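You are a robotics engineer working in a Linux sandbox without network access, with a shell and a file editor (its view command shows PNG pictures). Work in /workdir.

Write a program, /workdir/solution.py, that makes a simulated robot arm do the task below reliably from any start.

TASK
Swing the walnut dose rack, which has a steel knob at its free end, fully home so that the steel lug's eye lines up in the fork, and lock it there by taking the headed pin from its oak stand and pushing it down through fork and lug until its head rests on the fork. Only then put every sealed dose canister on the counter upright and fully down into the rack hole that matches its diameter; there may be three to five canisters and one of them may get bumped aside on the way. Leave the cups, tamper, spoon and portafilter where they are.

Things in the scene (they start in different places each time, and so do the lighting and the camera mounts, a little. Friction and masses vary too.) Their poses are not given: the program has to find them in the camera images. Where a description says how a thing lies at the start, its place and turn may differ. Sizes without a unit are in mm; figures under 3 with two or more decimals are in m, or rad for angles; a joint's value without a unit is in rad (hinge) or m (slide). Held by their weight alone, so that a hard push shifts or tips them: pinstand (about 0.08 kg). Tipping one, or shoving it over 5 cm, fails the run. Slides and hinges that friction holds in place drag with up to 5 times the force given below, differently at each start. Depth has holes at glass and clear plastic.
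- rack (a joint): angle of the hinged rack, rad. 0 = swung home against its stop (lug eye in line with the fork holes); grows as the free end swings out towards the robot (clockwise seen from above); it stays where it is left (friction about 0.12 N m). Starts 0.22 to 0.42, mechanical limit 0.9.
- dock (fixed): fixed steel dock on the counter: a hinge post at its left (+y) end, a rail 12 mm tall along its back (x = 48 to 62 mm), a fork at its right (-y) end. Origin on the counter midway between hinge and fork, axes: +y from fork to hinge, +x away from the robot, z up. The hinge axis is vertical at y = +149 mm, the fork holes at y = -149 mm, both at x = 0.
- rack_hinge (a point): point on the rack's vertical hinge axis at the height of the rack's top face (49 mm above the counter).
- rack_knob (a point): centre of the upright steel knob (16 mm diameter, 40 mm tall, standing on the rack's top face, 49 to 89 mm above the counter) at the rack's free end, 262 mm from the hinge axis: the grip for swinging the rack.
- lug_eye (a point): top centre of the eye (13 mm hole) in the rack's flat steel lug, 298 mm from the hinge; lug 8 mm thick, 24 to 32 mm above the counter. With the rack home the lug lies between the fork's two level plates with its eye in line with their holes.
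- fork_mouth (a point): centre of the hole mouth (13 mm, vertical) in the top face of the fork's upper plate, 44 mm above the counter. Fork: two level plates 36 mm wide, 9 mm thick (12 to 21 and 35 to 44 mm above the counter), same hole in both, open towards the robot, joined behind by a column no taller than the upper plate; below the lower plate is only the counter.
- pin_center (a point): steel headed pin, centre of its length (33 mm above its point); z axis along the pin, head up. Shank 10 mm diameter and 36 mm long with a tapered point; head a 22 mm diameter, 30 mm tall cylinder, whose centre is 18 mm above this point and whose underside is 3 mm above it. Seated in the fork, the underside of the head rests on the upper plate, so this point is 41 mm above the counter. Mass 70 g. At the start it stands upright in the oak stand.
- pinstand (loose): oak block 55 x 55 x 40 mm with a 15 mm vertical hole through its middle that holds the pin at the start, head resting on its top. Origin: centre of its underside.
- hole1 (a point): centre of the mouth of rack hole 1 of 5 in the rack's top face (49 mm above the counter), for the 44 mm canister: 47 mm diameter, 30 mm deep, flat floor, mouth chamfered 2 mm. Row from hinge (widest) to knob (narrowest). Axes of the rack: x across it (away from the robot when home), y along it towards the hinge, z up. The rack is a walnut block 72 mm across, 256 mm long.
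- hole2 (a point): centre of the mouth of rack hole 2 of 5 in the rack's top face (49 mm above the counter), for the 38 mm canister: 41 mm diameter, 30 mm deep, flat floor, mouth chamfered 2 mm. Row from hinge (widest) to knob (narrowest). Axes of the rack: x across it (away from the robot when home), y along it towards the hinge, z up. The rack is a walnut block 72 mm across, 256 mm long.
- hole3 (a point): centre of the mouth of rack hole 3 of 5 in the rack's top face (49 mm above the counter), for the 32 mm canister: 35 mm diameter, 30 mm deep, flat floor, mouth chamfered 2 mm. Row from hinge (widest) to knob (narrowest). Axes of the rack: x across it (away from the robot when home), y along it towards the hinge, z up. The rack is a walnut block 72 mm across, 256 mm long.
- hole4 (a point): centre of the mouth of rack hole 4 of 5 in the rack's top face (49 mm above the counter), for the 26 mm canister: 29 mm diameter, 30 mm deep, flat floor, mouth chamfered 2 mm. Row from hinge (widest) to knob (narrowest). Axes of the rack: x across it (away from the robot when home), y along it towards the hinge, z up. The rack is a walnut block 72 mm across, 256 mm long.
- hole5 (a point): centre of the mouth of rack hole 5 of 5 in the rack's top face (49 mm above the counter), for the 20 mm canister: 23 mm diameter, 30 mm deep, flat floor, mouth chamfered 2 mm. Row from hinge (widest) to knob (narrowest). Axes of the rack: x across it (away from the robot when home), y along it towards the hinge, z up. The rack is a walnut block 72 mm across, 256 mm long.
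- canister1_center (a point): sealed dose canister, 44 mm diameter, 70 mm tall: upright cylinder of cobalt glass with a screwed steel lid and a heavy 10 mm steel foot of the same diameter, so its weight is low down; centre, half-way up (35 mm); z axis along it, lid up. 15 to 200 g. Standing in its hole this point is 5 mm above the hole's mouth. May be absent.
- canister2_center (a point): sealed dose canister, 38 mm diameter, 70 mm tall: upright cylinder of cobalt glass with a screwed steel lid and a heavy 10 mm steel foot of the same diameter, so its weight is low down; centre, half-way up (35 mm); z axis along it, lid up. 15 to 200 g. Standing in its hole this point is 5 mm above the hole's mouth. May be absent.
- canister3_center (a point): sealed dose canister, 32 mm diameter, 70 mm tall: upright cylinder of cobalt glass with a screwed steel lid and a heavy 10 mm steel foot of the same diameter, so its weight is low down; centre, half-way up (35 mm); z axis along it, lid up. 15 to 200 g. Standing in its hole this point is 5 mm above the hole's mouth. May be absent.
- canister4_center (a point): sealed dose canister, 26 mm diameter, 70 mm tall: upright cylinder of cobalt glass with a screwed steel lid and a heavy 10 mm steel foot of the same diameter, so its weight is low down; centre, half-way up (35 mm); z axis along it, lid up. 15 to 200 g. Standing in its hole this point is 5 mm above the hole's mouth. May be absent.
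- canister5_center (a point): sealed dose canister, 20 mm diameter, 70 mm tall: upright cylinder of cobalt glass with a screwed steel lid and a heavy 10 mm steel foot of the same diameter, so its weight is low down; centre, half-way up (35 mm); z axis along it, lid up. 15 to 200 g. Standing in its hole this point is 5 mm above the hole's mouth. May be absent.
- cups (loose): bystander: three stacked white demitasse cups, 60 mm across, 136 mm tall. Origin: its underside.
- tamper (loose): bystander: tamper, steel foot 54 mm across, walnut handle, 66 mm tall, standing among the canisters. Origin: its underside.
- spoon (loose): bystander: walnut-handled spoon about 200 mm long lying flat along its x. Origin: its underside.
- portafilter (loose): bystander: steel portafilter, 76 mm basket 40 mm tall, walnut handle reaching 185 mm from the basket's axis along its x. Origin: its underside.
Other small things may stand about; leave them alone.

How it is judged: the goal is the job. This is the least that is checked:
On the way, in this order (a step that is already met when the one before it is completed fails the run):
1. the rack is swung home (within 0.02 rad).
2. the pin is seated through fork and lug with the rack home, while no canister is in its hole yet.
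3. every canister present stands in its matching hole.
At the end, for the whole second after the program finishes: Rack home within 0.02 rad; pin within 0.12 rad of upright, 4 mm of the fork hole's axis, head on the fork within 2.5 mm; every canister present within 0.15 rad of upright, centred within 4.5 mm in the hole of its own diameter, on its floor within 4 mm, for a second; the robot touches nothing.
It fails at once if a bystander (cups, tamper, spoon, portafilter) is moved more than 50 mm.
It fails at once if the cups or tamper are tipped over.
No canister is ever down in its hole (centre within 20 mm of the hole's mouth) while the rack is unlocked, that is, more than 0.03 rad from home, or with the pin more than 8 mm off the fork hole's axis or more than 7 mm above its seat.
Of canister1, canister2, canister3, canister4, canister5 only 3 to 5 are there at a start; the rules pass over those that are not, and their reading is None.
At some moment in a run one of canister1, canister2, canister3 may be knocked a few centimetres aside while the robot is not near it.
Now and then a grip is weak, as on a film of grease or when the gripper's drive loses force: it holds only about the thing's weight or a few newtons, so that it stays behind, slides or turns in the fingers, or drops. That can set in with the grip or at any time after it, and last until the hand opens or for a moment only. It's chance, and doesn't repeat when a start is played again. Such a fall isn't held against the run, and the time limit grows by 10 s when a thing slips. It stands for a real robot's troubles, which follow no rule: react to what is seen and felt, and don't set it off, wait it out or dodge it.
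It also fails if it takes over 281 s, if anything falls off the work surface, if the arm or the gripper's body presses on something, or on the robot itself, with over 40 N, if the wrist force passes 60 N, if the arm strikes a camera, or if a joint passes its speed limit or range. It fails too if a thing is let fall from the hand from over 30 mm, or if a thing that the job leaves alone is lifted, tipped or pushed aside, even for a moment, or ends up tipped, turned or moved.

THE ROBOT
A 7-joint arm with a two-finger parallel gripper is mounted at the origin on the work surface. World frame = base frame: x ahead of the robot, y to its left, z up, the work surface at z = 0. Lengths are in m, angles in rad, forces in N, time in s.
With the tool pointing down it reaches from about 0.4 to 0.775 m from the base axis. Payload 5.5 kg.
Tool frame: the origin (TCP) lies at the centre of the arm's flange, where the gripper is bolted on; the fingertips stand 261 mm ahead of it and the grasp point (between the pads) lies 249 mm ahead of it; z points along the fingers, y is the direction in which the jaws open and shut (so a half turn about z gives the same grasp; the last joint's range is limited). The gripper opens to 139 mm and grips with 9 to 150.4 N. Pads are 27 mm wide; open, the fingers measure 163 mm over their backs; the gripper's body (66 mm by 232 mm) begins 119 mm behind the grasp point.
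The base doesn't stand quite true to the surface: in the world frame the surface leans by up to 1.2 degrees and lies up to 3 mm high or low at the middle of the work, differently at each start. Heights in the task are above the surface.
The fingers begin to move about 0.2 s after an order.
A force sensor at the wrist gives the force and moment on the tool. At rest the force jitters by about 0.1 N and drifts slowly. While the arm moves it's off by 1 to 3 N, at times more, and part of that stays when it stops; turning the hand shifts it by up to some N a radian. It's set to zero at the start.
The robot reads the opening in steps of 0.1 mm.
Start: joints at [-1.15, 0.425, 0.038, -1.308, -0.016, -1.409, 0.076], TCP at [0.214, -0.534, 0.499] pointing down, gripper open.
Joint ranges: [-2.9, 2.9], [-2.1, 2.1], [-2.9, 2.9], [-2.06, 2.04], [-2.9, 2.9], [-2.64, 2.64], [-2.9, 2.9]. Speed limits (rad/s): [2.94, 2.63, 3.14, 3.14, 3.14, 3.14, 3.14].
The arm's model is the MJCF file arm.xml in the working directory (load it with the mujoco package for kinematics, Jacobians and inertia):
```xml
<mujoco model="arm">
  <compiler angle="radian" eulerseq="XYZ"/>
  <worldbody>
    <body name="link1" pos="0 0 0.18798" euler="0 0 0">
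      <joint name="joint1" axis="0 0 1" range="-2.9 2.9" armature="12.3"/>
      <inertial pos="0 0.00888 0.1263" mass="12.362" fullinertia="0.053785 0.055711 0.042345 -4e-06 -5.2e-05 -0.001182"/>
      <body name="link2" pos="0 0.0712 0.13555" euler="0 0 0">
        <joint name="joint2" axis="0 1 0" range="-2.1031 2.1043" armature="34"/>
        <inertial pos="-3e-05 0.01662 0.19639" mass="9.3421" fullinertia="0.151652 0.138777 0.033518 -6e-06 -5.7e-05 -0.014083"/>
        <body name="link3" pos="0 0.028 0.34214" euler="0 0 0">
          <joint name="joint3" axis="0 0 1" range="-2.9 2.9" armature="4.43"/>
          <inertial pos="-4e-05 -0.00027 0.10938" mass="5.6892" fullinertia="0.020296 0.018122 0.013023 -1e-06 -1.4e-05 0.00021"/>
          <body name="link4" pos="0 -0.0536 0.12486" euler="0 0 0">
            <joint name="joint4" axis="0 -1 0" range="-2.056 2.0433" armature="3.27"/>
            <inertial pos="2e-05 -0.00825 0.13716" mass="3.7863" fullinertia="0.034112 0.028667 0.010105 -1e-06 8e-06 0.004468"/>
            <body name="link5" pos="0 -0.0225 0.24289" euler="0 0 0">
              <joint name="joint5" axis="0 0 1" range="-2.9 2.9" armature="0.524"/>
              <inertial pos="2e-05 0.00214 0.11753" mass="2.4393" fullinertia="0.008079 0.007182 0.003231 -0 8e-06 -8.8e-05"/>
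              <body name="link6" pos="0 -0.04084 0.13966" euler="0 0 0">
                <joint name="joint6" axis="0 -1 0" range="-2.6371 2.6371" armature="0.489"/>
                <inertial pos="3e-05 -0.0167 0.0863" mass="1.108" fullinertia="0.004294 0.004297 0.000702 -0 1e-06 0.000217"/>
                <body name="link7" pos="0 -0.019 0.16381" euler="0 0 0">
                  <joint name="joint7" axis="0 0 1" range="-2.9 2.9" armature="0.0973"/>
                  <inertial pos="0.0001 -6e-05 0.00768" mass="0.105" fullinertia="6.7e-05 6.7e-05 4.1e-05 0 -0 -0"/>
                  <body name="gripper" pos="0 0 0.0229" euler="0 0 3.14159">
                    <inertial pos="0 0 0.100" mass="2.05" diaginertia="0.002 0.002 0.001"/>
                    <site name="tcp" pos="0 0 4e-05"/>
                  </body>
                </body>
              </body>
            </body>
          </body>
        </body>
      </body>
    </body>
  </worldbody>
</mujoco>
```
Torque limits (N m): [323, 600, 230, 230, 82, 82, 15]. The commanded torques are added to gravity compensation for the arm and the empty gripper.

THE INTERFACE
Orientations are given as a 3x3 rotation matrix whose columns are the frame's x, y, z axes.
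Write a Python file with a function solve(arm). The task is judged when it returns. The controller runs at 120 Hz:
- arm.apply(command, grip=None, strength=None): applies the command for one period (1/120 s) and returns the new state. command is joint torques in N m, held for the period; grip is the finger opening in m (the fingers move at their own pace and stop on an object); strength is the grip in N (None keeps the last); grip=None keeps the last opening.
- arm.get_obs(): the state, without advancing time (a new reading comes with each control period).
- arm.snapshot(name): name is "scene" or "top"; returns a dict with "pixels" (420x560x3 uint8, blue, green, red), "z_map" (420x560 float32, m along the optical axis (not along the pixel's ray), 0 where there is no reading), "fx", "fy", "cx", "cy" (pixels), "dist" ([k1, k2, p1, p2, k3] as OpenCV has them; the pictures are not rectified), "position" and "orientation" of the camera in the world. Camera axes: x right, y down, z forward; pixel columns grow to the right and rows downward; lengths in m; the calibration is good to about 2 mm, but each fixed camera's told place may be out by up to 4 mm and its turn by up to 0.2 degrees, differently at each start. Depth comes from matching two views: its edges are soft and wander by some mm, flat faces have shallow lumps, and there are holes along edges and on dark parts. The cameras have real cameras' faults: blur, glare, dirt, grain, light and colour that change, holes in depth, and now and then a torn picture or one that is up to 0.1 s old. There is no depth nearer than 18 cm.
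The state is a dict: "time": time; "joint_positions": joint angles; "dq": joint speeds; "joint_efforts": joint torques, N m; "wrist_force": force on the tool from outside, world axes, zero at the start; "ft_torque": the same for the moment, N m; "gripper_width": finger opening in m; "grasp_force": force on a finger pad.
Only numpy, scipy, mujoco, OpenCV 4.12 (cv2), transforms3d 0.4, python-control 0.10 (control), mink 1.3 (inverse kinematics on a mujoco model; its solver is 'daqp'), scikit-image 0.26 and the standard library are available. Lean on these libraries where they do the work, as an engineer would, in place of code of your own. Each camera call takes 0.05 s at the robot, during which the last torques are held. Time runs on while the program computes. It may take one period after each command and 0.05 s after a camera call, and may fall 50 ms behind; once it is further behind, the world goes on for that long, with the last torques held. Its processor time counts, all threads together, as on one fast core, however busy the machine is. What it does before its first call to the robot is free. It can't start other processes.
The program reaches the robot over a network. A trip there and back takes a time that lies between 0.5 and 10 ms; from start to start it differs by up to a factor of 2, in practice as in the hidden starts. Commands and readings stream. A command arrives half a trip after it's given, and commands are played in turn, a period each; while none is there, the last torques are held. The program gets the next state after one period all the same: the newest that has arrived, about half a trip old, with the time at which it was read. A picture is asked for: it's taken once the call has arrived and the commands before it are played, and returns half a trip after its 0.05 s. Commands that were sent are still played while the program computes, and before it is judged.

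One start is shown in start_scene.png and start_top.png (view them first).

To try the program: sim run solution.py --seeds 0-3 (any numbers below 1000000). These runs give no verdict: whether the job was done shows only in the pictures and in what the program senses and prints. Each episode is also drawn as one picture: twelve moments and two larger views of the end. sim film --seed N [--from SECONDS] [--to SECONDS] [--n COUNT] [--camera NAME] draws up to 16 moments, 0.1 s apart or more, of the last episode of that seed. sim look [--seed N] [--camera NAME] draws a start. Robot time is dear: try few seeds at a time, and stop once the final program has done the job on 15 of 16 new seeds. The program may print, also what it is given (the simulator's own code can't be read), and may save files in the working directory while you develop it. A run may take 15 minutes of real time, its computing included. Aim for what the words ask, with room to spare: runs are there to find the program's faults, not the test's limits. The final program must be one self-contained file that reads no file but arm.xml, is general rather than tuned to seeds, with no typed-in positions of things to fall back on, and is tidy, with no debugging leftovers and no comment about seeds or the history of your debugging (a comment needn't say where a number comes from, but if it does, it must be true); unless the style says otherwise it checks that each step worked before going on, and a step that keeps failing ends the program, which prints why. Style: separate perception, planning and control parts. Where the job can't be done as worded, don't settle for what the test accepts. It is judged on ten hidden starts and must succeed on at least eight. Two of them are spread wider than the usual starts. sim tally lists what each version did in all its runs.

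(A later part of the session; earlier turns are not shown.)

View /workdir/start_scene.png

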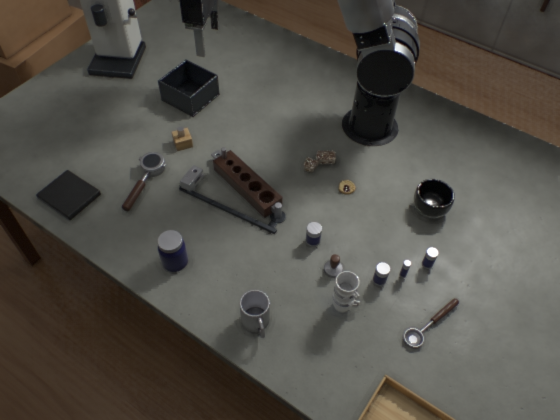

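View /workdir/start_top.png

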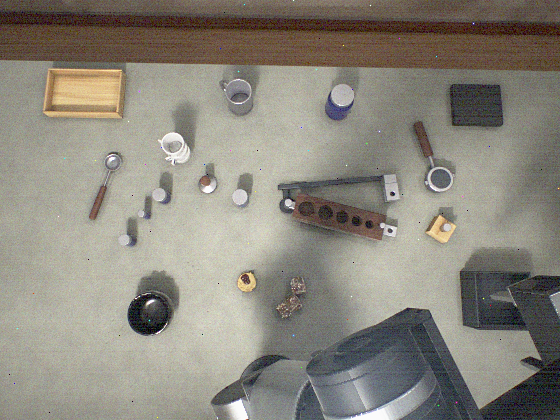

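```bash
cd /workdir; mkdir -p src; cat > src/a_head.py <<'E'
"""Swing the dose rack home, lock it with the pin and load the canisters.

The file has four parts: perception, planning, control and the job that ties them together.
Positions are in metres in the counter frame: the base frame, tilted and shifted so that the
counter is z = 0. A hand pose is (x, y, z, yaw, tilt) of the grasp point, where yaw is the
heading of the axis along which the jaws move and tilt is a turn about that axis.
"""
from dataclasses import dataclass, replace

import cv2
import mink
import mujoco
import numpy as np
from scipy import ndimage, optimize
from scipy.spatial.transform import Rotation
from skimage.feature import peak_local_max
from skimage.graph import route_through_array

# Parts, from the task description.
DIAMETERS = np.array([0.044, 0.038, 0.032, 0.026, 0.020])
CANISTER_HEIGHT = 0.070
HOLE_RADII = DIAMETERS / 2 + 0.0015
RACK_TOP, RACK_WIDTH, RACK_LENGTH, HOLE_FLOOR = 0.049, 0.072, 0.256, 0.019
KNOB_ARM, KNOB_DIAMETER, KNOB_TOP = 0.262, 0.016, 0.089
EYE_ARM, EYE_RADIUS, LUG_TOP = 0.298, 0.0065, 0.032
FORK_TOP, FORK_WIDTH = 0.044, 0.036
RAIL_TOP, RAIL_SPAN = 0.012, (0.048, 0.062)
HEAD_DIAMETER, HEAD_HEIGHT, SHANK_LENGTH = 0.022, 0.030, 0.036
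STAND_TOP, STAND_WIDTH = 0.040, 0.055
TAMPER_FOOT = 0.054

# Parts, measured in the camera pictures. An "arm" is a distance from the hinge axis.
HOLE_ARMS = np.array([0.0515, 0.1055, 0.1535, 0.1955, 0.2315])
RACK_ARM = 0.018
FORK_SPAN = (-0.018, 0.058)
POST_DIAMETER, POST_TOP = 0.022, 0.064

# The hand, from the task description.
GRASP_OFFSET, TIP_LENGTH, BODY_SETBACK = 0.249, 0.012, 0.119
PAD_WIDTH, FINGER_THICKNESS, BODY_SIZE = 0.027, 0.012, (0.066, 0.232)
REACH = (0.40, 0.775)
PERIOD = 1 / 120


class Failure(Exception):
    """A step did not work."""


def heading(angle):
    return np.array([np.cos(angle), np.sin(angle)])


def at_height(xy, z):
    xy = np.asarray(xy)
    return np.concatenate([xy, np.broadcast_to(z, xy.shape[:-1])[..., None]], -1)


@dataclass
class Frame:
    """The counter frame as seen from the base."""
    rotation: np.ndarray
    origin: np.ndarray


@dataclass
class Rack:
    """Hinge position and the headings, from the hinge, of the rack and of the fork hole."""
    hinge: np.ndarray
    angle: float
    home: float

    def point(self, arm, across=0.0, angle=None):
        angle = self.angle if angle is None else angle
        return (self.hinge + np.multiply.outer(arm, heading(angle))
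                + np.multiply.outer(across, heading(angle + np.pi / 2)))

    def local(self, xy, angle=None):
        """The inverse of point(): (arm, across)."""
        angle = self.angle if angle is None else angle
        return (xy - self.hinge) @ heading(angle), (xy - self.hinge) @ heading(angle + np.pi / 2)

    @property
    def fork(self):
        return self.point(EYE_ARM, angle=self.home)


@dataclass
class Upright:
    """A standing cylinder."""
    xy: np.ndarray
    diameter: float
    top: float


E
cat > src/b_perc.py <<'E'
# ---------------------------------------------------------------------------------------------
# Perception
# ---------------------------------------------------------------------------------------------

CELL = 0.002
GRID_CORNER = np.array([0.16, -0.62])
GRID = np.moveaxis(np.mgrid[:370, :620], 0, -1) * CELL + GRID_CORNER
WORK_MIDDLE = np.array([np.mean(REACH), 0.0, 0.0])


def cell_of(xy):
    index = np.rint((np.asarray(xy) - GRID_CORNER) / CELL).astype(int)
    index = np.clip(index, 0, np.array(GRID.shape[:2]) - 1)
    return index[..., 0], index[..., 1]


def ring(count):
    return heading(np.linspace(0, 2 * np.pi, count, endpoint=False)).T


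def median_of(images, valid=None):
    """Per pixel, the mean of the middle half of the valid readings; 0 where there are none."""
    images = np.asarray(images, np.float32)
    valid = np.ones(images.shape, bool) if valid is None else valid
    ordered = np.sort(np.where(valid, images, np.float32(1e9)), 0)
    count = valid.sum(0, dtype=np.int8)
    rank = np.arange(len(images), dtype=np.int8).reshape(-1, *[1] * count.ndim)
    trim = (count + 1) // 4
    middle = (rank >= trim) & (rank < count - trim)
    return (ordered * middle).sum(0) / np.maximum(count - 2 * trim, 1)


class View:
    """A burst of pictures from one camera, merged and expressed in the counter frame."""

    def __init__(self, shots, frame, shift=(0.0, 0.0)):
        shot = shots[0]
        self.matrix = np.array([[shot["fx"], 0, shot["cx"]], [0, shot["fy"], shot["cy"]], [0, 0, 1]])
        self.rotation = frame.rotation.T @ shot["orientation"]
        self.position = frame.rotation.T @ (shot["position"] - frame.origin) + np.r_[shift, 0]

        depths = np.array([s["z_map"] for s in shots])
        depth = median_of(depths, depths > 0)
        colour = median_of([s["pixels"] for s in shots])
        if np.any(shot["dist"]):
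            maps = cv2.initUndistortRectifyMap(self.matrix, np.asarray(shot["dist"]), None,
                                               self.matrix, depth.shape[::-1], cv2.CV_32FC1)
            depth = cv2.remap(depth, *maps, cv2.INTER_NEAREST)
            colour = cv2.remap(colour, *maps, cv2.INTER_LINEAR)
        calm = cv2.medianBlur(colour, 3)
        self.colour = np.where(np.abs(colour - calm) > 60, calm, colour)
        self.slopes = [cv2.Scharr(self.colour, cv2.CV_32F, *order, scale=1 / 32)
                       for order in ((1, 0), (0, 1))]

        depth = depth.ravel()[self._nearest_reading(depth)]
        rows, columns = np.indices(depth.shape)
        pixels = np.stack([columns, rows, np.ones_like(rows)], -1)
        self.rays = (pixels @ (self.rotation @ np.linalg.inv(self.matrix)).T).astype(np.float32)
        self.plane = self._fit_counter(self.position + self.rays[::4, ::4] * depth[::4, ::4, None])

        # Depth has a scale error: stretch each ray until the counter it sees lies at z = 0.
        normal = np.r_[-self.plane[:2], 1]
        seen = (self.plane[2] - normal @ self.position) / (self.rays @ normal)
        depth = depth * (-self.position[2] / self.rays[..., 2]) / seen
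        self.points = (self.position + self.rays * depth[..., None]).astype(np.float32)
        self.height = np.ascontiguousarray(self.points[..., 2])

    @staticmethod
    def _nearest_reading(depth):
        index = ndimage.distance_transform_edt(depth == 0, return_distances=False, return_indices=True)
        return np.ravel_multi_index(index, depth.shape)

    @staticmethod
    def _fit_counter(points):
        """Coefficients (a, b, c) of the counter, z = a x + b y + c."""
        offset = np.abs(points - WORK_MIDDLE)
        points = points[np.all(offset < [0.25, 0.5, 0.04], -1)]
        if len(points) < 300:
            raise Failure("the counter cannot be seen")
        terms = at_height(points[:, :2], 1.0)
        keep = np.ones(len(points), bool)
        for _ in range(8):
            plane = np.linalg.lstsq(terms[keep], points[keep, 2], rcond=None)[0]
            error = np.abs(terms @ plane - points[:, 2])
            keep = error < 3 * np.median(error[keep])
        return plane

    def project(self, points):
        image = (points - self.position) @ (self.rotation @ self.matrix.T)
        return (image[..., :2] / image[..., 2:]).astype(np.float32)

    def sample(self, image, points):
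        """The image's values where the points are seen."""
        pixels = self.project(points)
        values = cv2.remap(image, pixels.reshape(-1, pixels.shape[-2], 2), None, cv2.INTER_LINEAR,
                           borderMode=cv2.BORDER_REPLICATE)
        return values.reshape(pixels.shape[:-1] + image.shape[2:])

    def edge_strength(self, points, tangents):
        """How well an outline follows edges in the picture, as a mean over its points."""
        along = self.project(points + 0.002 * tangents) - self.project(points)
        along /= np.linalg.norm(along, axis=-1, keepdims=True)
        across = (self.sample(self.slopes[0], points) * along[..., 1:]
                  - self.sample(self.slopes[1], points) * along[..., :1])
        return np.log1p(np.sqrt(np.mean(across ** 2, -1)) / 4).mean(-1)

    def window(self, xy, radius, top):
        """The slice of the picture that holds an upright cylinder."""
        rim = xy + radius * ring(8)
        pixels = self.project(np.r_[at_height(rim, 0.0), at_height(rim, top)])
        low = np.maximum(pixels.min(0).astype(int), 0)
        high = np.maximum(pixels.max(0).astype(int) + 2, 0)
        return slice(low[1], high[1]), slice(low[0], high[0])

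    def crossings(self, window, top):
        """Where a window's rays cross 14 evenly spaced levels, from `top` down to the counter."""
        rays = self.rays[window]
        levels = np.linspace(top, top / 14, 14)[:, None, None, None]
        return self.position[:2] + rays[..., :2] * (levels - self.position[2]) / rays[..., 2:]

    def silhouette(self, thing, margin):
        """Window and mask of the pixels that show an Upright, grown by a margin."""
        window = self.window(thing.xy, thing.diameter / 2 + margin + 0.003, thing.top)
        distance = np.linalg.norm(self.crossings(window, thing.top) - thing.xy, axis=-1).min(0)
        return window, distance < thing.diameter / 2 + margin

    def tint(self, points, xy):
        """Red minus blue at the points, as a share of brightness, against the counter around xy."""
        around = self.sample(self.colour, at_height(xy + 0.06 * ring(32), 0.0))
        colour = self.sample(self.colour, points) / np.maximum(np.median(around, 0), 1)
        return (colour[..., 2] - colour[..., 0]) / (colour[..., 2] + colour[..., 0] + 0.1)


def counter_frame(shots):
    """The counter's lean, from depth. Its height is left to be found by touch."""
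    plane = View(shots, Frame(np.eye(3), np.zeros(3))).plane
    rotation = Rotation.align_vectors([np.r_[-plane[:2], 1]], [[0, 0, 1]])[0].as_matrix()
    return Frame(rotation, WORK_MIDDLE - rotation @ WORK_MIDDLE)


def circle(xy, radius, z, count=20):
    """Points and tangents of a level circle."""
    spokes = ring(count)
    return at_height(xy + radius * spokes, z), at_height(spokes[:, ::-1] * [-1, 1], 0.0)


def line(start, end, z, count):
    """Points and tangents of a level line."""
    direction = (end - start) / np.linalg.norm(end - start)
    return at_height(np.linspace(start, end, count), z), at_height(np.tile(direction, (count, 1)), 0.0)


def rack_relief(arm, across):
    """Height of the rack's top face and holes at rack coordinates."""
    block = (np.abs(across) < RACK_WIDTH / 2) & (arm > RACK_ARM) & (arm < RACK_ARM + RACK_LENGTH)
    height = RACK_TOP * block
    for hole_arm, radius in zip(HOLE_ARMS, HOLE_RADII):
        height[np.hypot(arm - hole_arm, across) < radius] = HOLE_FLOOR
    height[np.hypot(arm, across) < POST_DIAMETER / 2] = RACK_TOP
    return height


def rack_outline(rack):
    near, far, side = RACK_ARM, RACK_ARM + RACK_LENGTH, RACK_WIDTH / 2
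    parts = [circle(rack.point(arm), radius + 0.0005, RACK_TOP - 0.001)
             for arm, radius in zip(HOLE_ARMS, HOLE_RADII)]
    parts += [circle(rack.point(KNOB_ARM), KNOB_DIAMETER / 2, KNOB_TOP, 12),
              circle(rack.point(EYE_ARM), EYE_RADIUS, LUG_TOP, 12),
              circle(rack.hinge, POST_DIAMETER / 2, POST_TOP, 16)]
    for y in (-side, side):
        parts.append(line(rack.point(near, y), rack.point(far, y), RACK_TOP, 40))
        for arm in (near, far):
            parts.append(line(rack.point(arm, y / 2), rack.point(arm, y), RACK_TOP, 6))
    return [np.concatenate(p) for p in zip(*parts)]


def dock_outline(rack):
    dock = replace(rack, angle=rack.home)
    parts = [circle(dock.fork, EYE_RADIUS, FORK_TOP, 30)]
    parts += [line(dock.point(0.05, y), dock.point(0.26, y), RAIL_TOP, 15) for y in RAIL_SPAN]
    parts += [line(dock.point(EYE_ARM - FORK_WIDTH / 2, y), dock.point(EYE_ARM + FORK_WIDTH / 2, y),
                   FORK_TOP, 10) for y in FORK_SPAN]
    return [np.concatenate(p) for p in zip(*parts)]


def search_rack(view):
    """Rough pose of the rack, by matching its relief against the depth picture."""
    step = 2 * CELL
    relief = np.clip(view.sample(view.height, at_height(GRID[::2, ::2], RACK_TOP)), 0, RACK_TOP)
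    patch = np.moveaxis(np.mgrid[-44:45, -44:45], 0, -1) * step
    middle = RACK_ARM + RACK_LENGTH / 2
    best = (np.inf, None)
    for angle in np.arange(-1.2, 0.65, 0.04) - np.pi / 2:
        arm, across = Rack(-middle * heading(angle), angle, angle).local(patch)
        mask = ((np.abs(arm - middle) < RACK_LENGTH / 2 + 0.015)
                & (np.abs(across) < RACK_WIDTH / 2 + 0.015)).astype(np.float32)
        cost = cv2.matchTemplate(relief, rack_relief(arm, across).astype(np.float32),
                                 cv2.TM_SQDIFF, mask=mask) / mask.sum()
        index = np.unravel_index(cost.argmin(), cost.shape)
        if cost[index] < best[0]:
            centre = GRID_CORNER + (np.array(index) + 44) * step
            best = (cost[index], Rack(centre - middle * heading(angle), angle, angle))
    if np.sqrt(best[0]) > 0.018:
        raise Failure("the rack cannot be found")
    return best[1]


def fit_rack(view, rack):
    """Refine the rack's pose: first on depth, then on the sharper edges of the colour picture."""
    def moved(base, millimetres):
        x, y, swing = millimetres / 1000
        angle = base.angle + swing / 0.15
        return replace(base, hinge=base.point(0.15) + [x, y] - 0.15 * heading(angle), angle=angle)

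    def best(cost, size):
        simplex = np.r_[np.zeros((1, 3)), size * np.eye(3)]
        return optimize.minimize(cost, np.zeros(3), method="Nelder-Mead",
                                 options=dict(initial_simplex=simplex, xatol=0.1, fatol=1.0)).x

    arm, across = np.mgrid[-0.02:0.29:0.003, -0.051:0.052:0.003]
    model = ndimage.gaussian_filter(rack_relief(arm, across), 1.2)

    def depth_cost(x):
        seen = view.sample(view.height, at_height(moved(rack, x).point(arm, across), RACK_TOP))
        return np.mean((np.clip(seen, 0, RACK_TOP) - model) ** 2)

    rough = moved(rack, best(depth_cost, 4.0))
    return moved(rough, best(lambda x: 0.003 * x @ x
                             - view.edge_strength(*rack_outline(moved(rough, x))), 1.5))


def fit_home(view, rack):
    """Heading of the fork hole from the hinge, from the fork and the rail."""
    fork = np.meshgrid(EYE_ARM + np.linspace(-0.012, 0.012, 5), np.linspace(-0.016, 0.056, 25))
    rail = np.linspace(0.05, 0.25, 30)

    def relief(home):
        plate = view.sample(view.height, at_height(rack.point(*fork, home), FORK_TOP))
        bar = view.sample(view.height, at_height(rack.point(rail, np.mean(RAIL_SPAN), home), RAIL_TOP))
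        return -np.abs(plate - FORK_TOP).mean() + 0.3 * np.minimum(bar, RAIL_TOP).mean()

    rough = max(rack.angle + np.arange(-0.05, 0.9, 0.004), key=relief)
    if relief(rough) < -0.015:
        raise Failure("the fork cannot be found")
    return max(rough + np.arange(-0.025, 0.025, 0.001),
               key=lambda home: view.edge_strength(*dock_outline(replace(rack, home=home)))
               - 500 * (home - rough) ** 2)


def fit_cylinder(view, xy, top):
    """Fit an upright cylinder to the depth picture. Returns it and the typical misfit."""
    window = view.window(xy, 0.034, top)
    crossings, seen = view.crossings(window, top), view.height[window]
    near = np.linalg.norm(crossings - xy, axis=-1).min(0) < 0.03
    crossings, seen = crossings[:, near], seen[near]

    def model(x):
        inside = 0.5 + 0.5 * np.tanh((x[2] / 2 - np.linalg.norm(crossings - x[:2], axis=-1)) / 0.004)
        return top * np.maximum.accumulate(inside).mean(0)

    x = optimize.least_squares(lambda x: model(x) - seen, np.r_[xy, 0.028], loss="cauchy",
                               f_scale=0.006, x_scale=0.01, xtol=1e-3, max_nfev=20).x
    body = model(x) > 0.25 * top
    misfit = np.sqrt(np.mean((model(x) - seen)[body] ** 2)) if body.any() else np.inf
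    return Upright(x[:2], x[2], top), misfit


def sharpen(views, thing, diameters):
    """Refine a cylinder found in depth on the edges of its top and sides in the colour pictures."""
    offsets = np.mgrid[-7:8, -7:8].reshape(2, -1).T * 0.0008
    best = (-np.inf, thing)
    for diameter in diameters[np.abs(diameters - thing.diameter) < 0.008]:
        score = -0.12 * np.sum((offsets / 0.004) ** 2, 1) - 0.1 * ((diameter - thing.diameter) / 0.004) ** 2
        for view in views:
            points, tangents = circle(thing.xy, diameter / 2, thing.top, 24)
            sight = thing.xy - view.position[:2]
            if np.linalg.norm(sight) > 0.4 * view.position[2]:
                side = sight[::-1] * [-1, 1] / np.linalg.norm(sight) * diameter / 2
                flanks = [[*(thing.xy + sign * side), thing.top - drop]
                          for sign in (-1, 1) for drop in np.linspace(0.012, 0.028, 6)]
                points = np.r_[points, flanks]
                tangents = np.r_[tangents, np.tile([0, 0, 1], (len(flanks), 1))]
            if np.median(view.sample(view.height, points)) < thing.top + 0.01:
                score = score + view.edge_strength(points + at_height(offsets, 0.0)[:, None], tangents)
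        if score.max() > best[0]:
            best = (score.max(), Upright(thing.xy + offsets[score.argmax()], diameter, thing.top))
    return best[1]


def on_fixture(rack, xy, margin):
    """Whether points lie on the rack or the fork."""
    arm, across = rack.local(xy)
    on_rack = ((np.abs(across) < RACK_WIDTH / 2 + margin) & (arm > RACK_ARM - margin)
               & (arm < RACK_ARM + RACK_LENGTH + margin))
    arm, across = rack.local(xy, rack.home)
    on_fork = ((np.abs(arm - EYE_ARM) < FORK_WIDTH / 2 + margin)
               & (across > FORK_SPAN[0] - margin) & (across < FORK_SPAN[1] + margin))
    return on_rack | on_fork | (np.hypot(arm, across) < POST_DIAMETER / 2 + margin)


def find_peaks(view, rack):
    """Places in reach where something about as tall as a canister stands on the counter."""
    relief = ndimage.gaussian_filter(view.sample(view.height, at_height(GRID, CANISTER_HEIGHT)), 1.5)
    found = []
    for index in peak_local_max(relief, min_distance=5, threshold_abs=0.048):
        xy = GRID[tuple(index)]
        if (relief[tuple(index)] < 0.082 and not on_fixture(rack, xy, 0.005)
                and REACH[0] - 0.06 < np.linalg.norm(xy) < REACH[1] + 0.04):
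            found.append(xy)
    return found


def brownness(views, thing):
    """Positive for the tamper's walnut handle, negative for a steel lid above cobalt glass."""
    evidence = []
    for view in views:
        cap = at_height(thing.xy + 0.004 * ring(8), thing.top - 0.003)
        if np.median(view.sample(view.height, cap)) > thing.top + 0.015:
            continue
        evidence.append(np.median(view.tint(cap, thing.xy)))
        sight = view.position[:2] - thing.xy
        if np.linalg.norm(sight) > 0.4 * view.position[2]:
            front = thing.xy + sight / np.linalg.norm(sight) * thing.diameter / 2
            wall = at_height(np.tile(front, (8, 1)), np.linspace(0.02, 0.045, 8))
            evidence.append(np.median(view.tint(wall, thing.xy)))
    return sum(evidence)
E
cat > dev/t1.py <<'E'
import pickle,time,sys
exec(open('src/a_head.py').read()+open('src/b_perc.py').read())
np.set_printoptions(precision=4,suppress=True)
out=[]
for i in range(20):
    d=pickle.load(open(f'data/cap{i}.pkl','rb'));t=time.process_time()
    f=counter_frame(d['top'][:2]);top=View(d['top'],f);sc=View(d['scene'],f);t1=time.process_time()
    r0=search_rack(top);r=fit_rack(top,r0);r.home=fit_home(top,r);rs=fit_rack(sc,r);hs=fit_home(sc,rs);t2=time.process_time()
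    sh=r.point(.15)-rs.point(.15)
    sc=View(d['scene'],f,sh)
    print(i,'hinge',r.hinge,'ang %.3f home %.3f | dang %.4f dhome %.4f'%(r.home-r.angle,r.home+np.pi/2,rs.angle-r.angle,hs-r.home),'shift',sh*1e3,'t %.2f %.2f'%(t1-t,t2-t1))
    for xy in find_peaks(top,r):
        u,m=fit_cylinder(top,xy,.07);s=sharpen([top,sc],u,DIAMETERS)
        sk=[np.percentile(top.sample(top.height,at_height(u.xy+rr*ring(24),z)),25) for rr,z in((.021,.015),(.021,.04))]
        if m<.02:print('    ',u.xy,'d %.1f mis %.1f -> %.0f'%(u.diameter*1e3,m*1e3,s.diameter*1e3),((s.xy-u.xy)*1e3).round(1),'brown %.2f'%brownness([top,sc],s),(np.array(sk)*1e3).round(0))
    out.append((f,r,rs))
pickle.dump([(f.rotation,f.origin,r.hinge,r.angle,r.home,rs.hinge,rs.angle) for f,r,rs in out],open('data/racks.pkl','wb'))
E
OMP_NUM_THREADS=1 python dev/t1.py
```

```text
0 hinge [0.6502 0.1529] ang 0.380 home -0.122 | dang -0.0027 dhome 0.0023 shift [14.0776  0.4297] t 5.60 0.96
     [ 0.2649 -0.5346] d 28.2 mis 19.4 -> 26 [ 0.  -2.4] brown -0.15 [ 3. 23.]
     [ 0.2493 -0.5345] d 28.5 mis 19.2 -> 26 [-0.8 -2.4] brown -0.09 [ 2. 25.]
     [ 0.2884 -0.5341] d 27.7 mis 19.8 -> 26 [ 0.  -0.8] brown -0.25 [ 1. 21.]
     [0.6275 0.2674] d 31.2 mis 3.2 -> 32 [ 0.8 -0.8] brown -0.06 [2. 7.]
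     [0.4668 0.1967] d 37.3 mis 3.2 -> 38 [1.6 0. ] brown -0.23 [10. 23.]
     [0.3715 0.369 ] d 43.6 mis 4.9 -> 44 [1.6 0. ] brown -0.20 [17. 40.]
     [0.5443 0.3393] d 23.1 mis 3.6 -> 26 [-2.4  0. ] brown -0.23 [0. 2.]
     [ 0.4863 -0.2333] d 45.8 mis 16.4 -> 44 [4.8 4.8] brown 0.29 [36. 38.]
     [ 0.1902 -0.5862] d 17.5 mis 18.2 -> 20 [1.6 0. ] brown -0.08 [6. 5.]
     [0.4632 0.2551] d 18.3 mis 4.5 -> 20 [-0.8 -0.8] brown -0.27 [-1. -1.]
     [0.5434 0.2206] d 25.9 mis 10.4 -> 26 [0.8 0.8] brown 0.23 [ 9. 12.]
     [0.2588 0.349 ] d 24.5 mis 19.7 -> 26 [-0.8 -0.8] brown -0.18 [13. 10.]
1 hinge [0.5464 0.1896] ang 0.281 home 0.105 | dang -0.0014 dhome 0.0006 shift [-8.2189  2.4283] t 0.78 1.01
     [ 0.3036 -0.5236] d 28.7 mis 18.2 -> 26 [0.8 0.8] brown -0.33 [ 4. 27.]
     [ 0.2623 -0.523 ] d 29.0 mis 19.4 -> 26 [ 0.8 -3.2] brown -0.08 [ 2. 27.]
     [0.5572 0.2888] d 42.8 mis 2.6 -> 44 [-1.6 -2.4] brown -0.06 [18. 37.]
     [0.4504 0.1408] d 36.1 mis 7.0 -> 38 [ 0.8 -1.6] brown -0.26 [ 9. 15.]
     [0.4776 0.3829] d 28.2 mis 4.8 -> 32 [2.4 0. ] brown -0.21 [2. 6.]
     [ 0.4426 -0.4403] d 40.6 mis 15.3 -> 38 [1.6 0.8] brown 0.25 [25. 36.]
     [0.4006 0.2337] d 18.4 mis 2.6 -> 20 [-0.8 -0.8] brown -0.27 [-1.  0.]
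     [0.193  0.3778] d 27.6 mis 18.5 -> 26 [-1.6  0. ] brown -0.28 [17. 23.]
     [0.4714 0.2937] d 25.4 mis 7.7 -> 26 [3.2 1.6] brown 0.19 [ 8. 12.]
     [ 0.3286 -0.5625] d 13.7 mis 17.3 -> 20 [-3.2 -0.8] brown -0.26 [0. 0.]
2 hinge [ 0.5939 -0.0656] ang 0.339 home -0.098 | dang -0.0057 dhome 0.0043 shift [ 2.5186 -8.8963] t 1.06 0.91
     [0.5084 0.4635] d 30.8 mis 4.7 -> 32 [-1.6  0. ] brown -0.29 [3. 8.]
     [0.4091 0.2032] d 42.5 mis 4.1 -> 44 [ 0.  -0.8] brown -0.29 [19. 39.]
     [ 0.5595 -0.4469] d 43.3 mis 14.6 -> 38 [4.  1.6] brown 0.39 [29. 37.]
     [0.4884 0.2467] d 35.2 mis 4.8 -> 38 [0.  0.8] brown -0.31 [ 6. 12.]
     [0.4567 0.0499] d 26.7 mis 4.1 -> 26 [2.4 0.8] brown -0.35 [1. 1.]
     [0.4481 0.1456] d 18.7 mis 2.9 -> 20 [ 0.8 -2.4] brown -0.35 [1. 0.]
     [0.2278 0.3743] d 31.0 mis 19.6 -> 32 [ 0.8 -4. ] brown -0.03 [20. 22.]
     [0.5479 0.1937] d 25.6 mis 9.7 -> 26 [ 3.2 -0.8] brown 0.35 [ 8. 10.]
     [ 0.3378 -0.5723] d 13.7 mis 16.9 -> 20 [-5.6 -0.8] brown -0.13 [3. 3.]
     [ 0.3368 -0.5964] d 11.4 mis 17.0 -> 11 [0. 0.] brown 0.08 [3. 2.]
3 hinge [0.6236 0.0941] ang 0.238 home 0.016 | dang -0.0025 dhome 0.0035 shift [-3.2484 -4.1016] t 2.35 0.87
     [ 0.3221 -0.5358] d 30.4 mis 16.8 -> 32 [-1.6 -0.8] brown -0.11 [ 4. 18.]
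     [0.4696 0.1202] d 26.3 mis 6.8 -> 26 [-0.8  0.8] brown -0.36 [2. 2.]
     [0.5318 0.2588] d 42.3 mis 7.8 -> 44 [-0.8  0.8] brown -0.31 [16. 34.]
     [0.3575 0.2898] d 31.3 mis 5.8 -> 32 [-0.8 -0.8] brown -0.36 [4. 6.]
     [ 0.3583 -0.2769] d 43.9 mis 16.2 -> 44 [ 5.6 -4. ] brown 0.15 [36. 37.]
     [0.545  0.1816] d 26.6 mis 12.3 -> 26 [-1.6 -0.8] brown 0.47 [10. 12.]
     [0.2446 0.3643] d 26.5 mis 19.0 -> 26 [-3.2 -2.4] brown -0.01 [20. 20.]
4 hinge [0.6295 0.0984] ang 0.335 home -0.110 | dang 0.0006 dhome 0.0086 shift [ 1.4542 -1.6009] t 1.05 0.98
     [0.4633 0.413 ] d 45.9 mis 3.3 -> 44 [-1.6  1.6] brown -0.20 [18. 44.]
     [0.4304 0.1986] d 34.1 mis 5.2 -> 32 [-1.6  0. ] brown -0.22 [ 7. 10.]
     [0.5154 0.0681] d 35.7 mis 4.1 -> 38 [-0.8 -1.6] brown -0.24 [ 8. 17.]
     [ 0.4179 -0.4409] d 42.7 mis 14.8 -> 38 [ 4.8 -1.6] brown 0.13 [32. 38.]
     [0.5066 0.1372] d 24.5 mis 4.6 -> 26 [ 0.  -1.6] brown -0.20 [-0.  0.]
     [0.4887 0.345 ] d 18.5 mis 3.2 -> 20 [-0.8 -2.4] brown -0.20 [-0. -0.]
     [0.5232 0.2469] d 26.0 mis 7.4 -> 26 [0.8 4. ] brown 0.17 [11. 10.]
     [ 0.3273 -0.5919] d 14.0 mis 13.9 -> 20 [-3.2  0.8] brown -0.16 [2. 1.]
5 hinge [0.6126 0.0696] ang 0.227 home -0.058 | dang -0.0051 dhome -0.0001 shift [-2.4257  1.3897] t 1.21 0.90
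     [ 0.2853 -0.5325] d 36.3 mis 19.7 -> 38 [-0.8 -0.8] brown -0.23 [11. 34.]
     [ 0.1872 -0.5992] d 18.9 mis 19.2 -> 20 [ 1.6 -0.8] brown -0.33 [3. 3.]
     [0.5523 0.1508] d 35.9 mis 5.2 -> 38 [-1.6  2.4] brown -0.26 [ 9. 18.]
     [0.4686 0.1291] d 23.8 mis 3.8 -> 26 [ 0.  -0.8] brown -0.26 [-0.  0.]
     [ 0.4451 -0.2588] d 46.5 mis 17.8 -> 44 [-5.6 -2.4] brown 0.16 [33. 37.]
     [0.1773 0.3609] d 29.2 mis 19.7 -> 26 [1.6 2.4] brown -0.26 [20. 24.]
     [0.563  0.3749] d 18.2 mis 3.2 -> 20 [-1.6  0.8] brown -0.22 [-1. -0.]
     [0.5144 0.2231] d 26.5 mis 7.4 -> 26 [2.4 1.6] brown 0.14 [13. 13.]
6 hinge [ 0.6475 -0.0296] ang 0.415 home -0.030 | dang -0.0008 dhome 0.0042 shift [-4.906  -1.9958] t 2.10 1.03
     [ 0.3194 -0.5388] d 33.4 mis 19.0 -> 32 [-1.6  0. ] brown -0.36 [ 5. 23.]
     [0.4574 0.43  ] d 38.2 mis 3.1 -> 38 [-3.2 -1.6] brown -0.23 [ 9. 21.]
     [0.5739 0.2804] d 30.7 mis 4.3 -> 32 [-1.6 -1.6] brown -0.20 [2. 7.]
     [ 0.4514 -0.3922] d 43.3 mis 15.7 -> 38 [-4. -4.] brown 0.10 [28. 37.]
     [0.5652 0.1932] d 27.3 mis 8.2 -> 26 [2.4 1.6] brown 0.17 [11. 13.]
     [0.607  0.0372] d 18.3 mis 3.0 -> 20 [-1.6 -1.6] brown -0.22 [-1. -1.]
     [0.2273 0.3681] d 28.0 mis 19.4 -> 32 [ 0.  -1.6] brown -0.34 [19. 18.]
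     [ 0.3306 -0.5989] d 13.7 mis 17.7 -> 20 [-4.8  0.8] brown -0.05 [-1.  0.]
7 hinge [0.5731 0.19  ] ang 0.281 home -0.063 | dang -0.0077 dhome -0.0037 shift [ 2.94   -2.9249] t 1.00 0.97
     [0.5007 0.2622] d 40.4 mis 4.2 -> 44 [0.8 0. ] brown -0.34 [15. 32.]
     [0.3624 0.2222] d 36.7 mis 4.5 -> 38 [1.6 0. ] brown -0.36 [11. 19.]
     [0.4247 0.1893] d 23.7 mis 6.1 -> 26 [ 2.4 -0.8] brown -0.34 [-0.  1.]
     [ 0.5449 -0.3781] d 43.2 mis 16.8 -> 38 [-4. -4.] brown 0.20 [30. 37.]
     [0.4867 0.4764] d 20.2 mis 4.1 -> 20 [ 3.2 -0.8] brown -0.47 [-2. -0.]
     [0.1966 0.3736] d 27.0 mis 18.3 -> 26 [0.8 0. ] brown -0.21 [19. 22.]
     [0.2459 0.356 ] d 26.6 mis 19.7 -> 26 [-0.8 -0.8] brown -0.03 [17. 16.]
     [0.5183 0.3357] d 25.4 mis 8.8 -> 26 [1.6 1.6] brown 0.51 [10. 12.]
     [ 0.3325 -0.6001] d 11.9 mis 15.8 -> 12 [0. 0.] brown -0.13 [1. 2.]
     [ 0.3317 -0.5769] d 12.8 mis 17.3 -> 20 [-4.   1.6] brown -0.33 [0. 0.]
8 hinge [0.6528 0.055 ] ang 0.392 home 0.067 | dang -0.0092 dhome -0.0022 shift [-4.3735 -1.5435] t 0.91 0.97
     [0.5782 0.1498] d 37.5 mis 3.3 -> 38 [ 0.8 -0.8] brown -0.25 [ 9. 24.]
     [0.488  0.3258] d 30.6 mis 4.0 -> 32 [ 0.  -0.8] brown -0.31 [2. 5.]
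     [ 0.3837 -0.441 ] d 45.0 mis 16.6 -> 38 [-2.4 -1.6] brown 0.09 [25. 38.]
     [0.4068 0.2592] d 19.1 mis 7.7 -> 20 [ 0.8 -0.8] brown -0.32 [-1. -0.]
     [0.5606 0.2259] d 27.3 mis 8.1 -> 26 [3.2 0. ] brown 0.48 [13. 13.]
     [0.232 0.37 ] d 26.7 mis 19.1 -> 26 [ 2.4 -2.4] brown -0.07 [21. 20.]
     [0.7954 0.1639] d 16.3 mis 19.4 -> 20 [-0.8 -4. ] brown -0.06 [1. 4.]
9 hinge [0.5807 0.1161] ang 0.359 home 0.062 | dang -0.0048 dhome 0.0102 shift [ 3.6148 -4.9332] t 1.56 0.85
     [ 0.2657 -0.5293] d 27.8 mis 18.5 -> 26 [ 0.  -1.6] brown -0.01 [ 3. 24.]
     [0.3658 0.3541] d 42.6 mis 2.8 -> 44 [0.  0.8] brown -0.20 [17. 36.]
     [0.4988 0.1833] d 39.1 mis 5.6 -> 38 [-0.8 -2.4] brown -0.23 [16. 24.]
     [0.4504 0.076 ] d 31.5 mis 3.7 -> 32 [ 0.8 -1.6] brown -0.25 [5. 9.]
     [ 0.4744 -0.2633] d 44.7 mis 16.8 -> 44 [ 0. -4.] brown 0.14 [35. 38.]
     [0.5062 0.3132] d 24.1 mis 4.1 -> 26 [-1.6  1.6] brown -0.09 [-0.  0.]
     [0.6048 0.2598] d 19.6 mis 5.1 -> 20 [-1.6  0.8] brown -0.11 [1. 3.]
     [0.4222 0.3005] d 27.0 mis 8.4 -> 26 [3.2 0.8] brown 0.20 [11. 14.]
     [ 0.1917 -0.58  ] d 14.4 mis 17.5 -> 20 [ 0.  -1.6] brown -0.19 [5. 2.]
     [0.1749 0.351 ] d 27.2 mis 19.3 -> 26 [0.8 1.6] brown -0.09 [18. 18.]
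     [0.2446 0.366 ] d 26.4 mis 19.7 -> 26 [0.  0.8] brown -0.17 [19. 18.]
     [ 0.3366 -0.5874] d 15.1 mis 13.2 -> 20 [-4.  -0.8] brown -0.08 [1. 2.]
10 hinge [0.5547 0.0168] ang 0.323 home -0.088 | dang -0.0008 dhome -0.0028 shift [-4.0808 -5.7097] t 0.77 0.88
     [ 0.2678 -0.5346] d 29.4 mis 19.4 -> 26 [ 0.8 -3.2] brown -0.14 [ 3. 24.]
     [0.5109 0.2371] d 36.5 mis 3.6 -> 38 [ 1.6 -3.2] brown -0.30 [ 9. 23.]
     [ 0.1854 -0.6053] d 18.3 mis 18.6 -> 20 [1.6 0. ] brown -0.21 [5. 5.]
     [ 0.451  -0.3428] d 46.2 mis 16.7 -> 44 [ 3.2 -4. ] brown 0.09 [37. 39.]
     [0.4523 0.3622] d 25.0 mis 5.2 -> 26 [-0.8  0. ] brown -0.26 [0. 2.]
     [0.5721 0.3193] d 33.8 mis 5.3 -> 32 [0.8 1.6] brown -0.28 [ 5. 12.]
     [0.5869 0.2065] d 26.3 mis 6.1 -> 26 [2.4 3.2] brown 0.22 [11. 13.]
     [0.4103 0.2141] d 19.2 mis 5.3 -> 20 [0. 0.] brown -0.30 [ 0. -0.]
     [0.2064 0.3748] d 29.7 mis 20.0 -> 32 [ 0.8 -3.2] brown -0.18 [20. 24.]
     [0.249  0.3605] d 25.9 mis 18.7 -> 26 [-0.8  0. ] brown -0.04 [17. 15.]
11 hinge [0.6533 0.0019] ang 0.248 home -0.113 | dang -0.0046 dhome 0.0024 shift [-4.409  -1.1026] t 0.88 0.89
     [ 0.2594 -0.5326] d 28.6 mis 18.7 -> 32 [ 0.8 -2.4] brown -0.09 [ 4. 26.]
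     [ 0.3149 -0.536 ] d 33.4 mis 17.7 -> 32 [-1.6 -0.8] brown -0.22 [ 6. 23.]
     [0.4387 0.2257] d 33.2 mis 3.4 -> 32 [-0.8  0.8] brown -0.19 [ 4. 10.]
     [0.5677 0.0353] d 40.8 mis 3.4 -> 44 [ 0.8 -0.8] brown -0.19 [17. 31.]
     [0.5677 0.0352] d 40.8 mis 3.3 -> 44 [ 0.8 -0.8] brown -0.19 [17. 31.]
     [ 0.1835 -0.5762] d 18.2 mis 19.3 -> 20 [0.8 0.8] brown -0.39 [5. 2.]
     [ 0.4475 -0.3059] d 45.3 mis 17.3 -> 44 [1.6 4. ] brown 0.25 [36. 38.]
     [0.5642 0.1874] d 26.8 mis 6.7 -> 26 [-0.8 -1.6] brown 0.07 [10. 10.]
     [ 0.3276 -0.5766] d 12.0 mis 12.7 -> 20 [-3.2  0. ] brown -0.14 [1. 1.]
12 hinge [0.6246 0.03  ] ang 0.287 home -0.082 | dang -0.0008 dhome 0.0072 shift [-3.8695  0.1594] t 1.03 0.92
     [ 0.2264 -0.5315] d 30.9 mis 19.1 -> 32 [ 0.8 -4. ] brown -0.22 [28. 27.]
     [ 0.2816 -0.5328] d 30.9 mis 18.9 -> 32 [0.8 1.6] brown -0.22 [ 5. 27.]
     [ 0.255  -0.5333] d 29.1 mis 19.7 -> 26 [-0.8 -5.6] brown -0.03 [ 6. 29.]
     [0.7906 0.041 ] d 28.7 mis 18.7 -> 26 [-4.  -4.8] brown -0.12 [ 3. 12.]
     [0.4163 0.2264] d 44.7 mis 4.7 -> 44 [-0.8  0. ] brown -0.17 [33. 45.]
     [0.4543 0.4448] d 38.6 mis 3.6 -> 38 [0.8 0. ] brown -0.25 [ 9. 26.]
     [0.5094 0.0821] d 32.1 mis 5.8 -> 32 [0.  1.6] brown -0.15 [4. 7.]
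     [0.4594 0.1558] d 23.4 mis 3.3 -> 26 [ 0.  -0.8] brown -0.15 [0. 1.]
     [ 0.3123 -0.2983] d 46.4 mis 17.8 -> 44 [3.2 5.6] brown 0.40 [34. 39.]
     [0.4522 0.3822] d 17.3 mis 2.7 -> 20 [ 0.  -0.8] brown -0.26 [-1. -1.]
     [0.5461 0.2256] d 26.5 mis 7.5 -> 26 [3.2 1.6] brown 0.17 [11. 14.]
     [0.2586 0.3465] d 25.6 mis 19.9 -> 26 [-2.4 -1.6] brown -0.06 [5. 6.]
     [0.2511 0.359 ] d 25.9 mis 18.8 -> 26 [-2.4  0.8] brown -0.17 [18. 19.]
13 hinge [0.66   0.1056] ang 0.231 home -0.062 | dang -0.0037 dhome 0.0083 shift [ 2.3643 -0.3179] t 0.77 0.91
     [0.4523 0.2117] d 31.9 mis 4.8 -> 32 [0.  1.6] brown -0.27 [ 5. 10.]
     [0.5045 0.2826] d 36.9 mis 4.7 -> 38 [0.  1.6] brown -0.21 [ 9. 17.]
     [ 0.4234 -0.2759] d 43.8 mis 16.9 -> 44 [-0.8 -3.2] brown 0.10 [38. 39.]
     [0.2134 0.3774] d 30.9 mis 19.7 -> 32 [ 0.8 -4. ] brown -0.21 [20. 23.]
     [ 0.1897 -0.6027] d 16.4 mis 19.3 -> 20 [1.6 0. ] brown -0.15 [5. 3.]
     [0.3714 0.3838] d 18.8 mis 3.6 -> 20 [ 0.  -0.8] brown -0.28 [1. 1.]
     [0.581  0.2351] d 27.6 mis 9.2 -> 26 [3.2 1.6] brown 0.18 [12. 14.]
     [ 0.3339 -0.6083] d 14.1 mis 19.4 -> 20 [-3.2  2.4] brown -0.14 [2. 2.]
14 hinge [0.5551 0.091 ] ang 0.351 home 0.092 | dang -0.0050 dhome 0.0040 shift [-4.4435 -1.8315] t 0.57 0.94
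     [ 0.3198 -0.5335] d 35.2 mis 19.6 -> 32 [-1.6  0. ] brown -0.27 [ 8. 25.]
     [ 0.2718 -0.5309] d 28.5 mis 19.6 -> 26 [-0.8  1.6] brown -0.15 [ 5. 28.]
     [0.3985 0.2792] d 45.6 mis 4.7 -> 44 [-0.8 -0.8] brown -0.34 [26. 47.]
     [0.4395 0.2241] d 30.2 mis 6.7 -> 32 [0.8 0. ] brown -0.36 [1. 7.]
     [ 0.5415 -0.2909] d 46.7 mis 16.9 -> 44 [-0.8  5.6] brown 0.21 [36. 39.]
     [0.585  0.3196] d 21.8 mis 3.3 -> 20 [0.8 0.8] brown -0.26 [2. 3.]
     [0.5452 0.2552] d 27.0 mis 10.5 -> 26 [1.6 0. ] brown 0.25 [10. 12.]
     [0.2534 0.3461] d 22.3 mis 19.9 -> 20 [0.8 0. ] brown -0.20 [4. 7.]
15 hinge [0.6025 0.0137] ang 0.335 home -0.107 | dang -0.0016 dhome -0.0016 shift [-4.5698 -4.573 ] t 0.77 1.02
     [ 0.2795 -0.5311] d 27.8 mis 19.7 -> 26 [ 0.8 -2.4] brown -0.29 [ 5. 24.]
     [ 0.3355 -0.3965] d 45.2 mis 16.6 -> 44 [-5.6  0.8] brown 0.23 [28. 37.]
     [0.5162 0.0659] d 34.8 mis 3.9 -> 38 [-0.8  0. ] brown -0.20 [ 6. 11.]
     [0.3924 0.2494] d 24.8 mis 5.6 -> 26 [-0.8 -1.6] brown -0.27 [-0.  2.]
     [ 0.186  -0.5768] d 15.9 mis 18.8 -> 20 [-0.8  0.8] brown -0.14 [4. 0.]
     [0.196  0.3742] d 28.5 mis 19.2 -> 32 [ 0.8 -5.6] brown -0.33 [17. 22.]
     [0.6575 0.2537] d 19.9 mis 3.8 -> 20 [0.8 0. ] brown -0.19 [1. 1.]
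     [0.5235 0.253 ] d 27.3 mis 13.6 -> 26 [3.2 3.2] brown 0.40 [ 9. 12.]
     [0.2332 0.3696] d 28.3 mis 20.0 -> 26 [ 1.6 -0.8] brown -0.18 [19. 18.]
16 hinge [0.6514 0.1419] ang 0.341 home -0.043 | dang 0.0031 dhome 0.0061 shift [-3.1113 -9.9821] t 1.07 1.42
     [0.7726 0.0764] d 28.2 mis 19.6 -> 32 [0.  1.6] brown -0.06 [ 2. 20.]
     [0.5323 0.331 ] d 42.0 mis 3.6 -> 44 [ 0.  -1.6] brown -0.23 [12. 33.]
     [ 0.3808 -0.4254] d 45.1 mis 15.5 -> 44 [-5.6  1.6] brown 0.16 [25. 38.]
     [0.4317 0.2136] d 32.9 mis 6.1 -> 32 [0.8 0. ] brown -0.25 [4. 8.]
     [0.1793 0.3602] d 30.5 mis 19.6 -> 32 [0.8 0. ] brown -0.23 [19. 21.]
     [0.4575 0.0814] d 24.6 mis 5.3 -> 26 [-0.8  1.6] brown -0.14 [-1. -0.]
     [0.5413 0.2367] d 27.1 mis 11.8 -> 26 [3.2 0.8] brown 0.22 [10. 13.]
     [0.2562 0.3329] d 26.5 mis 19.7 -> 26 [-2.4  0. ] brown -0.28 [4. 8.]
     [ 0.3283 -0.6152] d 13.0 mis 14.0 -> 20 [-3.2  0. ] brown -0.07 [2. 3.]
     [ 0.3286 -0.5913] d 13.3 mis 16.3 -> 20 [ 5.6 -0.8] brown -0.13 [3. 1.]
17 hinge [ 0.618  -0.0716] ang 0.261 home -0.031 | dang -0.0031 dhome -0.0021 shift [-9.2774  4.2917] t 0.48 1.40
     [ 0.2317 -0.5305] d 34.0 mis 19.2 -> 32 [-0.8 -0.8] brown -0.18 [ 7. 32.]
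     [0.7857 0.0933] d 26.1 mis 19.8 -> 20 [ 5.6 -0.8] brown -0.09 [-0.  6.]
     [0.5407 0.4011] d 43.8 mis 4.9 -> 44 [ 0.  -0.8] brown -0.22 [16. 36.]
     [0.3975 0.2073] d 31.2 mis 6.3 -> 32 [-1.6  0. ] brown -0.26 [4. 5.]
     [0.575  0.2576] d 23.1 mis 3.5 -> 26 [ 0.  -0.8] brown -0.11 [1. 1.]
     [ 0.1841 -0.6163] d 17.0 mis 19.7 -> 20 [0.8 0. ] brown -0.16 [4. 4.]
     [ 0.4469 -0.4177] d 43.4 mis 16.3 -> 44 [5.6 1.6] brown 0.31 [30. 37.]
     [0.486  0.2715] d 18.4 mis 3.6 -> 20 [ 0.8 -2.4] brown -0.25 [-1. -1.]
     [0.5033 0.1563] d 26.7 mis 6.3 -> 26 [4.  0.8] brown 0.26 [11. 13.]
18 hinge [0.6054 0.2017] ang 0.410 home -0.104 | dang -0.0021 dhome 0.0029 shift [-2.022  -4.3291] t 0.61 1.00
     [ 0.2359 -0.528 ] d 28.5 mis 20.0 -> 26 [ 0.  -0.8] brown -0.17 [ 5. 22.]
     [0.3736 0.2938] d 44.0 mis 4.6 -> 44 [-1.6  0. ] brown -0.17 [22. 42.]
     [0.5032 0.4455] d 31.6 mis 4.3 -> 32 [ 1.6 -0.8] brown -0.15 [ 4. 12.]
     [ 0.4555 -0.3082] d 43.7 mis 16.6 -> 44 [ 5.6 -1.6] brown 0.15 [33. 38.]
     [0.4883 0.1916] d 23.1 mis 5.3 -> 26 [2.4 0.8] brown -0.20 [-0.  2.]
     [0.2204 0.377 ] d 26.9 mis 18.9 -> 26 [-0.8 -0.8] brown -0.19 [19. 22.]
     [0.5194 0.2769] d 27.6 mis 12.1 -> 26 [3.2 0. ] brown 0.16 [ 9. 13.]
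19 hinge [ 0.6443 -0.0121] ang 0.278 home -0.107 | dang -0.0021 dhome 0.0029 shift [5.3249 2.7789] t 0.84 0.97
     [ 0.2404 -0.5285] d 26.9 mis 19.5 -> 26 [-0.8  3.2] brown -0.24 [ 3. 22.]
     [ 0.2599 -0.5284] d 27.4 mis 19.8 -> 26 [1.6 2.4] brown -0.12 [ 4. 21.]
     [0.7875 0.0998] d 26.5 mis 19.8 -> 26 [-4.   1.6] brown -0.07 [ 3. 16.]
     [0.4967 0.3608] d 36.6 mis 4.5 -> 38 [0.  0.8] brown -0.25 [ 8. 17.]
     [ 0.5266 -0.4038] d 45.8 mis 16.2 -> 44 [4.8 5.6] brown 0.33 [27. 39.]
     [0.5759 0.3772] d 42.0 mis 3.0 -> 44 [0.8 0. ] brown -0.22 [10. 34.]
     [0.5362 0.1122] d 29.2 mis 5.8 -> 32 [0.8 0. ] brown -0.25 [1. 6.]
     [0.4943 0.4485] d 24.9 mis 3.7 -> 26 [0. 0.] brown -0.25 [-1.  1.]
     [0.5612 0.2727] d 18.6 mis 2.7 -> 20 [ 0.  -1.6] brown -0.03 [-1.  1.]
     [ 0.1943 -0.6067] d 15.5 mis 17.3 -> 20 [-1.6  0. ] brown -0.21 [4. 4.]
     [0.5059 0.2216] d 28.3 mis 9.0 -> 26 [4.  3.2] brown 0.41 [ 8. 13.]
     [ 0.1918 -0.5631] d 14.9 mis 19.9 -> 20 [0.8 2.4] brown -0.14 [5. 3.]
     [ 0.3336 -0.5592] d 12.2 mis 19.5 -> 20 [-3.2  0.8] brown -0.24 [-1. -0.]
     [ 0.3375 -0.6065] d 12.9 mis 18.1 -> 20 [-5.6 -0.8] brown -0.19 [0. 1.]
```

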